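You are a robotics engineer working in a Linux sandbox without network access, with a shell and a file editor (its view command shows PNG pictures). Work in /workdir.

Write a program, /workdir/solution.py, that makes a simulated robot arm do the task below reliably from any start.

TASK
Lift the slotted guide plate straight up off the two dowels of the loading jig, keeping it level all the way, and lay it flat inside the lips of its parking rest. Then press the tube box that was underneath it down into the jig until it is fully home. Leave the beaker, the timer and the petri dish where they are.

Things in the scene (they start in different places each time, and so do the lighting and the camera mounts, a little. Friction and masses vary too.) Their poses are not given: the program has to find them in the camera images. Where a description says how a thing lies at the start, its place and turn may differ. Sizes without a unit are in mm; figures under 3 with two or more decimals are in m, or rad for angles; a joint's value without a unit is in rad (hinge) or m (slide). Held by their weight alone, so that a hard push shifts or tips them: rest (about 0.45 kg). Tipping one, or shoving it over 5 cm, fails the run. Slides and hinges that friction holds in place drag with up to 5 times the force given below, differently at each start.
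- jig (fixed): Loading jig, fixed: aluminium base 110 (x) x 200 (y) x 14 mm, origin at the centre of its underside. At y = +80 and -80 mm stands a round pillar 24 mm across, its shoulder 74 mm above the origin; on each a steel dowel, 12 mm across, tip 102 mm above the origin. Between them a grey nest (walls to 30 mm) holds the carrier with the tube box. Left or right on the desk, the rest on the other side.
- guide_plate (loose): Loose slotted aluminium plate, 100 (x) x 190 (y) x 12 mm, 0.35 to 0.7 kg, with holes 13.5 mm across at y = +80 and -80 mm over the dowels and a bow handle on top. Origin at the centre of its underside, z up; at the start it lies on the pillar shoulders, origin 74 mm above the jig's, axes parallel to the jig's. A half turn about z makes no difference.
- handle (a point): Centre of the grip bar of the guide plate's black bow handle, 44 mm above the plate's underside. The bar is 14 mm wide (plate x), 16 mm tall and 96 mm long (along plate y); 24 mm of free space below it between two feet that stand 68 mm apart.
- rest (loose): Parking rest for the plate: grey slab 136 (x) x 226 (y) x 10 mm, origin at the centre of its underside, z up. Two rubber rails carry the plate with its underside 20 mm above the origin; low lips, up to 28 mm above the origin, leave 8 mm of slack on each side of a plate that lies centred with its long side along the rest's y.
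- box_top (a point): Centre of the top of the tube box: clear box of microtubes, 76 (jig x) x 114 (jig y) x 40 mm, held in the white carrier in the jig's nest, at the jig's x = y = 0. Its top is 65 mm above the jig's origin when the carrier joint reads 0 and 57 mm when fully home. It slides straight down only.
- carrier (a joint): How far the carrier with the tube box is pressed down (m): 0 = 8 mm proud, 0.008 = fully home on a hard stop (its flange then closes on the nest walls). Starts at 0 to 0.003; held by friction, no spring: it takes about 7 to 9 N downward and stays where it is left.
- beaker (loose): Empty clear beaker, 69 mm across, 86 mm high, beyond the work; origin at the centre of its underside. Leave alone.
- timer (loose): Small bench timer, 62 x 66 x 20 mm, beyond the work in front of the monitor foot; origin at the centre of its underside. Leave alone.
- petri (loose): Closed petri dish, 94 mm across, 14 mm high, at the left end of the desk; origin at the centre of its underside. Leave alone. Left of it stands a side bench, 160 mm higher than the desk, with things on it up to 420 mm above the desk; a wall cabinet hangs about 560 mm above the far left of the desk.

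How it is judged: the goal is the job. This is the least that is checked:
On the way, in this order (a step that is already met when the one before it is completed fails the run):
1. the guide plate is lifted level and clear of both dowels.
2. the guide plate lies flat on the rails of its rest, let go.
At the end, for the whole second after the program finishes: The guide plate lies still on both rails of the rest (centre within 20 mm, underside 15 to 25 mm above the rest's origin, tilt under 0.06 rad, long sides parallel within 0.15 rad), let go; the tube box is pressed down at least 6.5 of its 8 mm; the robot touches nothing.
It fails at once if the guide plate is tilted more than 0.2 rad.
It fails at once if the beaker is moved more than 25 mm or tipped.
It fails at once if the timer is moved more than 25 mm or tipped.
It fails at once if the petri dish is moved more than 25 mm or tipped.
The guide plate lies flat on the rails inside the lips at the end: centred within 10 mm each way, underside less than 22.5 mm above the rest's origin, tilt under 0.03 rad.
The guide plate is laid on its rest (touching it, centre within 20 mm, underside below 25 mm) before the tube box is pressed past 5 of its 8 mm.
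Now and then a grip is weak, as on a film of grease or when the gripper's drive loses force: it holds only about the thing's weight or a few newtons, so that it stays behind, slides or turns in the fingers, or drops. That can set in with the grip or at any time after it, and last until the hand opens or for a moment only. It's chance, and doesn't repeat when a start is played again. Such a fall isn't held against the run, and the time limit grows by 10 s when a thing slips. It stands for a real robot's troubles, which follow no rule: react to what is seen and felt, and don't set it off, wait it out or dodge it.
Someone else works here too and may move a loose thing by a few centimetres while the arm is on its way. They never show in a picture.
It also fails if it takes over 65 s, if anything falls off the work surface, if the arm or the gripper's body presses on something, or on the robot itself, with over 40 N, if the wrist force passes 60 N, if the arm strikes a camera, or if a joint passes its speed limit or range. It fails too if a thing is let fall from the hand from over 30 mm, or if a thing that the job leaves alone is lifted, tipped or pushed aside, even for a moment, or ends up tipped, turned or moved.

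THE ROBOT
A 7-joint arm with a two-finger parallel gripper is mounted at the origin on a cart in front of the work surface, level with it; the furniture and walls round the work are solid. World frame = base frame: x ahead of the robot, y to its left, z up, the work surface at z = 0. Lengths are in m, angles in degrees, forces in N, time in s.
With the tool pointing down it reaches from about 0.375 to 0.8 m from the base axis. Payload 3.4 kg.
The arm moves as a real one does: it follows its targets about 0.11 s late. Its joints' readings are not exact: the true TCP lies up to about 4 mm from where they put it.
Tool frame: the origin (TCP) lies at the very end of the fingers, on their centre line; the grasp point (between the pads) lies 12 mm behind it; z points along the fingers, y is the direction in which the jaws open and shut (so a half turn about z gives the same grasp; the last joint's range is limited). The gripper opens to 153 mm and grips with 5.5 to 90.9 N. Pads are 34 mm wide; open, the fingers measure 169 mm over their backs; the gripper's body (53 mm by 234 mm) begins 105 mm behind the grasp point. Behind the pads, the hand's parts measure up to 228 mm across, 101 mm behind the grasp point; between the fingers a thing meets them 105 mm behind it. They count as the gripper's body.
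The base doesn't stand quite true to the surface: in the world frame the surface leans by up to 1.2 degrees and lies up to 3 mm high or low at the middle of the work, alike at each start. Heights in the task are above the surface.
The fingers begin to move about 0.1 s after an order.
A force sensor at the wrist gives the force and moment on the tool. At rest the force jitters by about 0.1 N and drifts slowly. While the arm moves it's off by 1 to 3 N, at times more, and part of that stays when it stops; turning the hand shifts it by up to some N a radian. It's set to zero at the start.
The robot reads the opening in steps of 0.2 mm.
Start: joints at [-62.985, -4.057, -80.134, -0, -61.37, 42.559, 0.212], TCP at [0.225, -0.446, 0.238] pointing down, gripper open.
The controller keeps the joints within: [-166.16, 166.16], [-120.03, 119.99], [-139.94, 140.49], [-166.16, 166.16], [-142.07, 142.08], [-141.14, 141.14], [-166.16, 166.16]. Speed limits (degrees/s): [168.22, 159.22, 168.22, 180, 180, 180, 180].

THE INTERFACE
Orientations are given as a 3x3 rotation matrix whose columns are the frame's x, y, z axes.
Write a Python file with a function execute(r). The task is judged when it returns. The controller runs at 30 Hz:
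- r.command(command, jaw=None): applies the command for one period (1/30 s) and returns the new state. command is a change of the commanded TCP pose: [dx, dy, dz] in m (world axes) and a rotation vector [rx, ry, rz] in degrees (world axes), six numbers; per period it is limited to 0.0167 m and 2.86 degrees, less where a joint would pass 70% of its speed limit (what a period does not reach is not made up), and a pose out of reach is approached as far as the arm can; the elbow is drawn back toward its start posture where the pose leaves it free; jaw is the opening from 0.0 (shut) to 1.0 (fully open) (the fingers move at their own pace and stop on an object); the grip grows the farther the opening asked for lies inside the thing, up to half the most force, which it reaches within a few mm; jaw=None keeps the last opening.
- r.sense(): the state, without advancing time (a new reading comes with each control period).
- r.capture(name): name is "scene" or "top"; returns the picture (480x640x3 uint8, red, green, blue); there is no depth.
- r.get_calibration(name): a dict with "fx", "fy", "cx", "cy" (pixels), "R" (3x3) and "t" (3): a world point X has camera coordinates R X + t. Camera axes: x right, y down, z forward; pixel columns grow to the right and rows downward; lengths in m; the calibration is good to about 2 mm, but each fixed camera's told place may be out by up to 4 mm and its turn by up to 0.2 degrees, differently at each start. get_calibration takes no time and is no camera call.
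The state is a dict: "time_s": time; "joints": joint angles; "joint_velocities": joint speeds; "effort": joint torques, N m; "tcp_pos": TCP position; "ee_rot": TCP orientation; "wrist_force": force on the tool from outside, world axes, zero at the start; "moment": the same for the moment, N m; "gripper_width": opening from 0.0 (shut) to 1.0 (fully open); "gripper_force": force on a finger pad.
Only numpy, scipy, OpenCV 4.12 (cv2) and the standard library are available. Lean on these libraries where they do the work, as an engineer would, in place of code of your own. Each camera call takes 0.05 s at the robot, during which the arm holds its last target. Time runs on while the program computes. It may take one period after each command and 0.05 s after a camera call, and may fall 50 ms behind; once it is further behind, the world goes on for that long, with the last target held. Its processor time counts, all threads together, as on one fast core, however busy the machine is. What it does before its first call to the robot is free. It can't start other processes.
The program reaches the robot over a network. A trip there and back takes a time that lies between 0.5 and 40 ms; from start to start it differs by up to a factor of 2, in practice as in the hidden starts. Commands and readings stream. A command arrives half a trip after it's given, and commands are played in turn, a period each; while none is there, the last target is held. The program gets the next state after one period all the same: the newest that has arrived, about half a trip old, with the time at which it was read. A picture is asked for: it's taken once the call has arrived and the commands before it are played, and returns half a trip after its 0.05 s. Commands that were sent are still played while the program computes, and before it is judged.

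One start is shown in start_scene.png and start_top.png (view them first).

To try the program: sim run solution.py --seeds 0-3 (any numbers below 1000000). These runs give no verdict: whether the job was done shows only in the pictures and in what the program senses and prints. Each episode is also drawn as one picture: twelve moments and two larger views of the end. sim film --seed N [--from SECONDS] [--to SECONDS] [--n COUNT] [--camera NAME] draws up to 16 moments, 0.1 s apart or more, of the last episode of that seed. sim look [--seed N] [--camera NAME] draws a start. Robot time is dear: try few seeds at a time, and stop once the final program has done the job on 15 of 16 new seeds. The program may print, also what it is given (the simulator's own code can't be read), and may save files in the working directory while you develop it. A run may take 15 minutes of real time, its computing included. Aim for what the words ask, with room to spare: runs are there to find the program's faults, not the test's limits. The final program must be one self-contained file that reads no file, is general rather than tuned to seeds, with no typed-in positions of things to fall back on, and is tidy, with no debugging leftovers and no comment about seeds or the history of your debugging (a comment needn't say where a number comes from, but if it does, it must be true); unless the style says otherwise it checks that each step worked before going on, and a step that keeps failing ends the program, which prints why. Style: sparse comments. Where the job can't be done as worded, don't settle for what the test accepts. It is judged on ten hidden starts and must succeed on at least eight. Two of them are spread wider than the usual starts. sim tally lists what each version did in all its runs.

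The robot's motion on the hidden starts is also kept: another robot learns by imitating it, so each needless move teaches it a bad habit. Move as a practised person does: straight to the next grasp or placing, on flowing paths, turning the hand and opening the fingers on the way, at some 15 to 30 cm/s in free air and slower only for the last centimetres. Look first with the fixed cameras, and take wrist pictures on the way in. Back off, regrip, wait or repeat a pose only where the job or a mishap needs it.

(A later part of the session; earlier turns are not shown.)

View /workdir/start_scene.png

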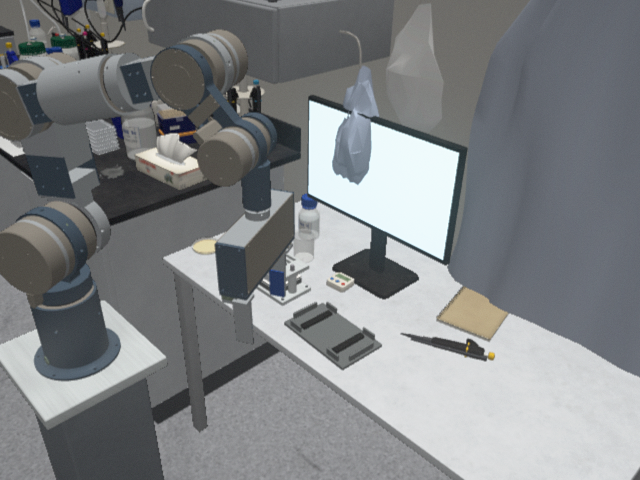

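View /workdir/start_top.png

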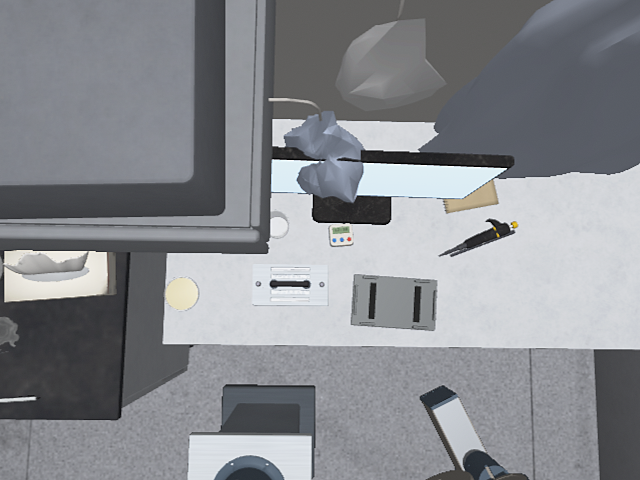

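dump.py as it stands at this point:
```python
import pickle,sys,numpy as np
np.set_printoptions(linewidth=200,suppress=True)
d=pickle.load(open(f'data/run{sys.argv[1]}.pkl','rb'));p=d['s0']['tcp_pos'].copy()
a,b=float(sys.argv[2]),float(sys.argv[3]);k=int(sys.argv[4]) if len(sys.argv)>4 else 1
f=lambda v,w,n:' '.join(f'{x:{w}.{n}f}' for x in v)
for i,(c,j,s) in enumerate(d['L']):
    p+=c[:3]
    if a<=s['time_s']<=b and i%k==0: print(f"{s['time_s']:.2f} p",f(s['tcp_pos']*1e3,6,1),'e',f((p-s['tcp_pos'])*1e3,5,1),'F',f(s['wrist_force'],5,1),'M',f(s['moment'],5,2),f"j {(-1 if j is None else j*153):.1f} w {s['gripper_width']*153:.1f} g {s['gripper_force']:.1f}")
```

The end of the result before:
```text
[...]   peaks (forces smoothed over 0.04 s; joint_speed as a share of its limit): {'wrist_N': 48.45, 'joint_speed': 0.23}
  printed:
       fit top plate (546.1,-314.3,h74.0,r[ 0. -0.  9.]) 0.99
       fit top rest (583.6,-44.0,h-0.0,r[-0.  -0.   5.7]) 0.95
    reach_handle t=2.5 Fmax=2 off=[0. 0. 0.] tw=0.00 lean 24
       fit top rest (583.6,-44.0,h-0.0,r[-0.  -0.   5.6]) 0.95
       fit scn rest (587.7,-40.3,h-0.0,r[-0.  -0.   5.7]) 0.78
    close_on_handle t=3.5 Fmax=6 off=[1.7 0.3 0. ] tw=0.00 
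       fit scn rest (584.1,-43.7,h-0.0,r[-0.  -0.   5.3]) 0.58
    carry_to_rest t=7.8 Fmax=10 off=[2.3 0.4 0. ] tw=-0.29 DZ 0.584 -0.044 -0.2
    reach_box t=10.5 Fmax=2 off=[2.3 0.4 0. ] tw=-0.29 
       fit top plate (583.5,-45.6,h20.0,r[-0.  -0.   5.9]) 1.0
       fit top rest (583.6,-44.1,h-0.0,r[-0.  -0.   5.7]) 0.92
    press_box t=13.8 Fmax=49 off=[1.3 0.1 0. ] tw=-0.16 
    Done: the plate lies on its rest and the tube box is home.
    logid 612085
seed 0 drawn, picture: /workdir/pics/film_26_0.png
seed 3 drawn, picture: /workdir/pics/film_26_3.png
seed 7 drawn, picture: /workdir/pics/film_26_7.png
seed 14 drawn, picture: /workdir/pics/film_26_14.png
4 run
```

View /workdir/pics/film_26_7.png

View /workdir/pics/film_26_14.png

```bash
cd /workdir; python3 dump.py 7 2.1 2.5 2; echo slip; python3 dump.py 3 3.1 4.4 2; echo; python3 dump.py 0 6.6 9.0 4; echo; python3 dump.py 0 11.2 14.4 3; echo;python3 dump.py 14 11.4 13.4 3
```

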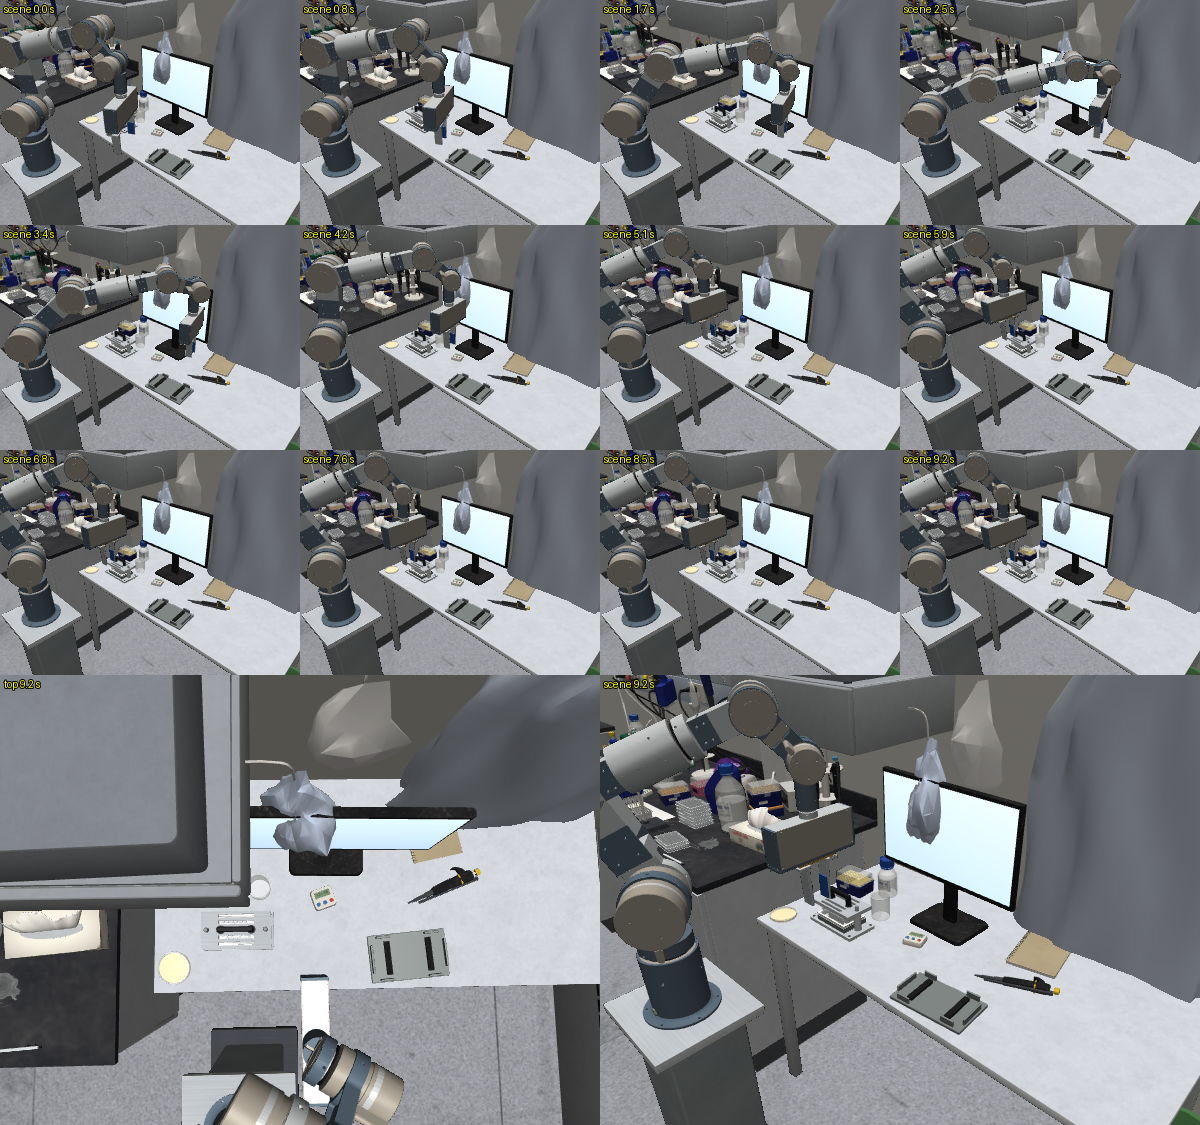

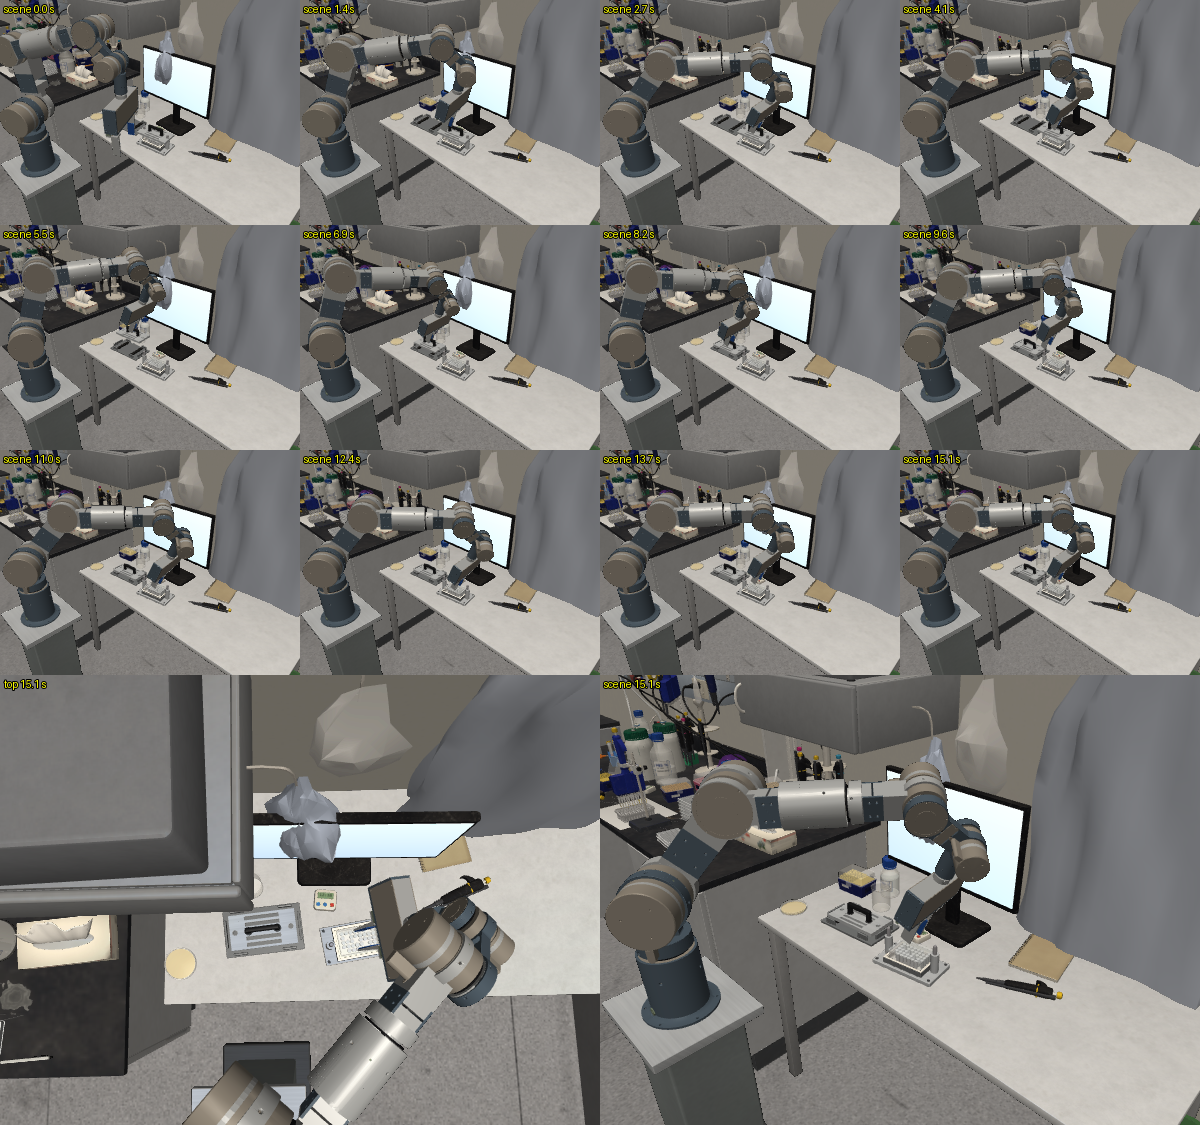

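```text
2.10 p  626.5 -547.1  144.0 e   9.4  -2.4 -10.3 F   0.9  -0.5   0.3 M -0.05 -0.10  0.00 j 44.0 w 44.1 g 0.0
2.17 p  635.6 -549.5  137.0 e   3.1  -0.6 -11.1 F   1.3  -0.4  -0.3 M -0.04 -0.12 -0.01 j 44.0 w 44.1 g 0.0
2.23 p  636.7 -551.5  128.9 e   0.3   1.1   1.9 F -29.3  -7.2   5.9 M -0.04  0.35 -0.01 j -1.0 w 44.1 g 0.0
2.30 p  636.7 -552.5  123.0 e   0.0   1.0   5.9 F  -6.7  -5.1  -2.7 M -0.27  0.28 -0.26 j 44.0 w 44.1 g 0.0
2.37 p  636.1 -551.3  122.2 e   0.6  -0.2   6.7 F  -5.3  -2.6  -2.1 M -0.14  0.32 -0.14 j 44.0 w 44.1 g 0.0
2.43 p  636.0 -550.8  123.7 e   0.8  -0.7   5.2 F  -4.0  -1.1  -1.1 M -0.09  0.24 -0.04 j 44.0 w 44.1 g 0.0
2.50 p  636.3 -551.1  125.6 e   0.4  -0.4   3.2 F  -3.9  -1.5  -1.2 M -0.11  0.26 -0.05 j 44.0 w 44.1 g 0.0
slip
3.15 p  529.8 -434.5   93.4 e  -0.0   0.3  -0.2 F   0.0  -0.2  -0.2 M -0.09 -0.00 -0.00 j 12.0 w 17.5 g 0.0
3.22 p  530.1 -434.6   93.4 e   0.8   0.4  -0.3 F   1.5  -0.3   0.3 M -0.05 -0.33 -0.03 j 15.0 w 14.8 g 0.7
3.28 p  530.4 -434.6   93.4 e   0.5   0.4  -0.2 F   0.1   0.8   1.6 M  0.21  0.05 -0.17 j 15.0 w 13.7 g 45.4
3.35 p  530.8 -434.7   93.3 e   0.1   0.5  -0.2 F  -0.2  -0.3  -0.2 M -0.08  0.00  0.00 j 0.0 w 14.6 g 0.0
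3.42 p  530.9 -434.6   93.3 e  -0.0   0.4  -0.2 F   0.7  -0.4  -2.1 M -0.14 -0.10  0.02 j 0.0 w 13.8 g 45.9
3.48 p  530.9 -434.6   93.3 e  -0.1   0.4  -0.1 F  -1.0  -1.4   0.6 M -0.35  0.20  0.05 j -1.0 w 13.7 g 45.4
3.55 p  530.9 -434.6   93.3 e  -0.2   0.3   0.2 F  -0.9  -1.5   0.7 M -0.37  0.19  0.04 j -1.0 w 13.7 g 45.4
3.62 p  530.9 -434.5   93.3 e  -0.1   0.2   1.2 F  -0.3  -1.2  -1.2 M -0.32  0.01 -0.02 j -1.0 w 13.8 g 36.7
3.68 p  530.7 -434.3   93.4 e   0.0  -0.1   3.0 F   0.6  -0.5  -3.7 M -0.17 -0.18 -0.02 j -1.0 w 13.8 g 34.4
3.75 p  530.6 -434.1   94.2 e   0.2  -0.4   5.4 F   1.5  -0.0  -3.9 M -0.13 -0.43 -0.12 j -1.0 w 13.8 g 34.3
3.82 p  530.6 -434.0   96.2 e   0.3  -0.6   7.3 F   2.6   0.2  -3.9 M -0.09 -0.59 -0.17 j -1.0 w 13.8 g 34.3
3.88 p  530.7 -434.0   99.9 e   0.3  -0.6   8.3 F   1.8   0.2  -3.8 M -0.08 -0.53 -0.19 j -1.0 w 13.8 g 34.3
3.95 p  530.8 -434.1  104.8 e   0.3  -0.6   8.3 F   0.7   0.1  -3.4 M -0.09 -0.19 -0.11 j -1.0 w 13.8 g 34.3
4.02 p  530.9 -434.3  110.3 e   0.2  -0.5   7.8 F   0.1  -0.3  -3.3 M -0.09  0.07 -0.02 j -1.0 w 13.8 g 34.3
4.08 p  531.1 -434.6  115.8 e  -0.0  -0.3   7.3 F  -0.7   0.0  -3.1 M -0.10  0.13  0.00 j -1.0 w 13.7 g 34.3
4.15 p  531.3 -434.8  121.2 e  -0.3  -0.2   7.0 F  -0.2  -0.3   1.0 M -0.10  0.15  0.00 j -1.0 w 9.2 g 0.6
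4.22 p  531.8 -435.3  126.4 e  -0.7   0.3   1.8 F   0.6  -0.1   0.4 M -0.07  0.01  0.00 j 44.0 w 2.2 g 0.0
4.28 p  532.6 -435.9  129.9 e  -1.5   1.0  -1.7 F   0.3  -0.2   0.7 M -0.08 -0.02 -0.00 j 44.0 w 2.5 g 0.0
4.35 p  532.6 -436.0  130.6 e  -1.6   1.0  -2.4 F  -0.1  -0.4  -0.1 M -0.09 -0.01 -0.00 j 44.0 w 13.0 g 0.0

6.63 p  471.5 -362.0  148.9 e  -2.0  -2.1 -12.2 F   0.1  -2.0  -3.4 M -1.10 -0.06  0.01 j -1.0 w 13.8 g 45.4
6.77 p  469.3 -365.3  134.0 e   0.0   0.8 -14.3 F   0.3  -0.8  -4.2 M -0.94 -0.08 -0.00 j -1.0 w 13.8 g 45.4
6.90 p  468.2 -363.1  115.9 e   1.0  -1.1 -13.4 F  -0.0   0.1  -3.5 M -0.87 -0.07  0.01 j -1.0 w 13.8 g 45.4
7.03 p  468.5 -362.4   99.1 e   0.8  -1.5 -11.3 F   0.6  -0.1  -3.6 M -0.75 -0.04  0.01 j -1.0 w 13.8 g 40.5
7.17 p  468.9 -363.0   85.3 e   0.4  -0.7  -6.9 F   0.6   0.5  -4.2 M -0.91 -0.11 -0.02 j -1.0 w 13.8 g 45.4
7.37 p  469.1 -363.4   76.9 e   0.1  -0.2  -3.5 F   0.4   0.1  -4.2 M -0.87 -0.08 -0.01 j -1.0 w 13.8 g 45.4
7.50 p  469.9 -364.4   73.9 e  -0.7   0.9  -4.2 F   0.6  -0.1  -4.0 M -0.89 -0.11 -0.02 j -1.0 w 13.8 g 45.4
7.63 p  469.5 -363.9   69.6 e  -0.2   0.4  -3.6 F   0.4   0.1  -4.5 M -0.88 -0.09 -0.00 j -1.0 w 13.8 g 45.5
7.77 p  469.3 -363.5   65.3 e   0.0   0.1  -3.1 F   0.4   0.2  -4.4 M -0.89 -0.10 -0.01 j -1.0 w 13.8 g 45.5
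7.90 p  469.3 -363.5   61.6 e  -0.0   0.2  -3.1 F   0.5   0.2  -4.1 M -0.89 -0.10 -0.01 j -1.0 w 13.8 g 45.4
8.03 p  469.3 -363.5   57.9 e  -0.0   0.2  -3.1 F   0.4  -0.2  -4.4 M -0.89 -0.10 -0.01 j -1.0 w 13.8 g 45.4
8.17 p  469.3 -363.3   54.3 e   0.0   0.1  -2.6 F   0.2  -0.0  -4.3 M -0.89 -0.10 -0.01 j -1.0 w 13.8 g 45.4
8.30 p  469.2 -363.2   51.2 e   0.1   0.1  -1.8 F   0.5  -0.1  -4.3 M -0.89 -0.10 -0.00 j -1.0 w 13.8 g 45.4
8.43 p  469.2 -363.1   49.2 e   0.1  -0.0  -1.5 F  -0.9   0.4  -0.4 M -0.67  0.02  0.04 j -1.0 w 13.8 g 45.5
8.57 p  469.1 -362.9   48.9 e  -0.0  -0.0   0.0 F  -1.8   1.7   7.8 M -0.15  0.23  0.08 j -1.0 w 13.8 g 45.5
8.70 p  469.4 -363.3   48.8 e  -0.4   0.4   0.1 F   0.5  -0.2   0.5 M -0.52 -0.07 -0.02 j -1.0 w 25.9 g 0.0
8.83 p  469.4 -363.3   48.9 e  -0.3   0.3   1.3 F   0.4  -0.2   0.4 M -0.51 -0.05 -0.00 j -1.0 w 42.6 g 0.0
8.97 p  468.9 -362.8   50.4 e   0.1  -0.3   6.7 F   0.2  -0.6   0.1 M -0.54 -0.05 -0.01 j -1.0 w 43.9 g 0.0

11.20 p  541.0  -29.0   86.9 e   1.6   0.3  -3.4 F   0.2  -0.0  -0.8 M -0.54  0.11 -0.01 j -1.0 w 44.1 g 0.0
11.30 p  541.2  -29.1   82.5 e   1.4   0.4  -0.2 F   0.4  -0.6  -0.1 M -0.53  0.10 -0.00 j -1.0 w 44.1 g 0.0
11.46 p  542.4  -29.5   82.1 e   0.2   0.9  -0.3 F   0.8  -0.5   0.2 M -0.52  0.10 -0.01 j -1.0 w 44.1 g 0.0
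11.56 p  542.9  -29.5   82.1 e  -0.2   0.8  -1.5 F   0.5  -0.4   0.5 M -0.51  0.09 -0.01 j -1.0 w 44.1 g 0.0
11.66 p  543.5  -29.4   81.9 e  -0.9   0.8  -2.5 F   0.8  -0.5   0.8 M -0.50  0.08 -0.00 j -1.0 w 44.1 g 0.0
11.76 p  543.4  -29.2   80.7 e  -0.7   0.6  -2.5 F   0.8  -0.5   0.7 M -0.50  0.09 -0.01 j -1.0 w 44.1 g 0.0
11.86 p  543.0  -28.9   79.0 e  -0.3   0.3  -2.0 F   0.6  -0.5   0.5 M -0.51  0.09 -0.01 j -1.0 w 44.1 g 0.0
11.96 p  542.8  -28.7   77.4 e  -0.0   0.2  -1.6 F   1.1  -0.4   0.3 M -0.51  0.09 -0.01 j -1.0 w 44.1 g 0.0
12.06 p  542.8  -28.7   76.1 e   0.0   0.1  -1.5 F   0.8  -0.3   0.2 M -0.51  0.09 -0.01 j -1.0 w 44.1 g 0.0
12.16 p  542.9  -28.7   74.9 e  -0.0   0.2  -1.5 F   0.8  -0.3   0.3 M -0.51  0.09 -0.01 j -1.0 w 44.1 g 0.0
12.26 p  542.9  -28.6   73.7 e  -0.0   0.2  -1.5 F   0.7  -0.1   0.4 M -0.51  0.10 -0.01 j -1.0 w 44.1 g 0.0
12.36 p  542.9  -28.6   72.5 e  -0.0   0.2  -1.5 F   0.8  -0.2   0.4 M -0.50  0.10 -0.01 j -1.0 w 44.1 g 0.0
12.46 p  542.9  -28.5   71.4 e  -0.0   0.1  -1.6 F  -0.6  -1.9   9.7 M -0.24  0.25  0.06 j -1.0 w 44.1 g 4.7
12.56 p  543.0  -28.5   71.0 e  -0.2  -0.0  -2.3 F  -2.0  -2.2  10.8 M -0.21  0.62  0.16 j -1.0 w 44.1 g 5.1
12.66 p  543.0  -28.5   70.1 e  -0.4  -0.1  -2.7 F  -1.9  -2.1  11.2 M -0.14  0.61  0.14 j -1.0 w 44.1 g 5.3
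12.76 p  542.9  -28.5   68.9 e  -0.5  -0.3  -2.7 F  -1.6  -1.9  11.2 M -0.11  0.50  0.09 j -1.0 w 44.1 g 5.3
12.86 p  542.9  -28.4   67.7 e  -0.7  -0.4  -2.7 F  -1.1  -1.9  11.0 M -0.08  0.42  0.05 j -1.0 w 44.1 g 5.3
12.96 p  542.9  -28.4   66.5 e  -0.7  -0.5  -2.7 F  -0.8  -1.9  11.3 M -0.05  0.37  0.03 j -1.0 w 44.1 g 5.3
13.06 p  542.9  -28.4   65.4 e  -0.8  -0.6  -2.8 F  -0.5  -1.7  11.2 M -0.01  0.32  0.00 j -1.0 w 44.1 g 5.3
13.16 p  543.0  -28.4   64.9 e  -1.0  -0.8  -3.5 F  -4.2  -4.4  26.4 M  0.46  0.98  0.19 j -1.0 w 44.1 g 12.9
13.26 p  543.0  -28.4   64.8 e  -1.4  -1.0  -4.5 F  -5.4  -4.0  31.7 M  0.95  1.20  0.24 j -1.0 w 44.1 g 15.6
13.36 p  542.9  -28.4   64.7 e  -1.9  -1.3  -5.2 F  -6.6  -4.3  40.0 M  1.53  1.38  0.27 j -1.0 w 44.1 g 19.8
13.46 p  542.9  -28.4   64.6 e  -2.5  -1.6  -5.6 F  -6.5  -3.7  45.7 M  2.07  1.27  0.21 j -1.0 w 44.1 g 22.6
13.56 p  542.9  -28.4   64.5 e  -3.0  -1.8  -5.8 F  -6.2  -3.0  49.7 M  2.57  1.17  0.14 j -1.0 w 44.1 g 24.6
13.66 p  542.9  -28.5   64.5 e  -3.3  -1.9  -5.7 F  -5.1  -1.5  49.1 M  2.91  0.98  0.07 j -1.0 w 44.1 g 24.3
13.76 p  542.8  -28.5   64.6 e  -3.3  -1.9  -4.5 F  -3.8  -0.5  45.8 M  2.91  0.74 -0.00 j -1.0 w 44.1 g 22.7
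13.86 p  542.8  -28.5   64.8 e  -3.2  -2.0  -0.3 F  -0.6   0.6  29.3 M  1.93  0.17 -0.19 j -1.0 w 44.1 g 14.4
13.96 p  542.2  -28.8   65.7 e  -2.6  -1.8   7.3 F   1.4  -0.4   0.7 M -0.50 -0.06 -0.06 j -1.0 w 44.1 g 0.1
14.06 p  538.4  -29.1   70.5 e   1.2  -1.7  14.1 F   0.1   0.2  -0.6 M -0.55  0.15  0.02 j -1.0 w 44.1 g 0.0
14.16 p  538.7  -29.7   82.2 e   0.9  -1.4  13.3 F   0.5   0.2   0.2 M -0.51  0.10  0.01 j -1.0 w 44.1 g 0.0
14.26 p  540.7  -31.1   95.6 e  -1.2  -0.1   7.4 F   0.9  -0.7   0.6 M -0.49  0.08 -0.02 j -1.0 w 44.1 g 0.0
14.36 p  541.8  -31.9  104.7 e  -2.2   0.7   1.7 F   0.9  -0.6   1.3 M -0.48  0.07 -0.02 j -1.0 w 44.1 g 0.0

11.41 p  549.0 -316.8   69.1 e  -0.0   0.1  -1.5 F  -0.1   0.4  -0.0 M -0.58 -0.09 -0.01 j -1.0 w 44.1 g 0.0
11.51 p  548.9 -316.8   67.8 e  -0.0   0.2  -1.5 F  -0.2   0.2   0.1 M -0.58 -0.09 -0.01 j -1.0 w 44.1 g 0.0
11.61 p  548.9 -316.8   66.8 e   0.0   0.2  -1.6 F   0.2  -0.5   7.6 M -0.11 -0.10 -0.03 j -1.0 w 44.1 g 3.9
11.71 p  548.9 -316.8   66.6 e  -0.0   0.2  -2.6 F  -0.7  -0.1  10.2 M  0.24  0.17  0.06 j -1.0 w 44.1 g 5.0
11.81 p  548.9 -316.8   66.0 e  -0.1   0.2  -3.2 F  -1.1  -0.1  10.6 M  0.30  0.29  0.09 j -1.0 w 44.1 g 5.3
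11.91 p  548.9 -316.8   64.8 e  -0.2   0.1  -3.2 F  -1.1  -0.1  10.6 M  0.27  0.26  0.07 j -1.0 w 44.1 g 5.4
12.01 p  548.9 -316.7   63.5 e  -0.2   0.1  -3.1 F  -0.8  -0.0  10.8 M  0.31  0.17  0.03 j -1.0 w 44.1 g 5.3
12.11 p  548.9 -316.7   62.3 e  -0.3   0.2  -3.1 F  -0.5   0.2  10.5 M  0.36  0.11 -0.00 j -1.0 w 44.1 g 5.3
12.21 p  548.9 -316.7   61.1 e  -0.3   0.2  -3.1 F  -0.3   0.4  10.5 M  0.40  0.07 -0.03 j -1.0 w 44.1 g 5.3
12.31 p  548.9 -316.7   60.4 e  -0.3   0.2  -3.6 F  -0.6  -0.4  22.5 M  1.25  0.30  0.00 j -1.0 w 44.1 g 11.3
12.41 p  548.9 -316.7   60.3 e  -0.4   0.2  -4.7 F  -1.4  -0.3  24.5 M  1.47  0.49  0.04 j -1.0 w 44.1 g 12.2
12.51 p  548.9 -316.7   60.2 e  -0.5   0.2  -5.7 F  -1.7  -0.8  32.4 M  2.02  0.71  0.07 j -1.0 w 44.1 g 16.3
12.61 p  548.9 -316.7   60.1 e  -0.6   0.1  -6.5 F  -2.3  -1.3  37.9 M  2.40  0.93  0.09 j -1.0 w 44.1 g 19.0
12.71 p  548.9 -316.7   60.0 e  -0.8  -0.0  -7.0 F  -2.7  -1.5  42.1 M  2.71  1.12  0.11 j -1.0 w 44.1 g 21.1
12.81 p  548.9 -316.7   60.0 e  -1.0  -0.1  -7.4 F  -2.1  -0.6  45.0 M  3.16  1.02  0.00 j -1.0 w 44.1 g 22.5
12.91 p  548.8 -316.7   59.9 e  -1.0  -0.1  -7.4 F  -1.6  -0.1  48.1 M  3.52  0.93 -0.09 j -1.0 w 44.1 g 24.0
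13.01 p  548.8 -316.7   59.9 e  -1.0  -0.1  -6.1 F  -1.5   0.0  48.5 M  3.57  0.93 -0.10 j -1.0 w 44.1 g 24.2
13.11 p  548.9 -316.8   60.0 e  -1.1  -0.2  -1.8 F  -1.9   1.5  40.7 M  3.25  0.92 -0.06 j -1.0 w 44.1 g 20.4
13.21 p  548.8 -316.8   60.7 e  -1.0  -0.3   6.1 F   0.3   2.6   7.4 M  0.57 -0.05 -0.14 j -1.0 w 44.1 g 3.8
13.31 p  547.6 -316.7   64.4 e   0.2  -0.6  14.0 F  -0.3  -0.2  -1.3 M -0.64 -0.08 -0.00 j -1.0 w 44.1 g 0.0
```

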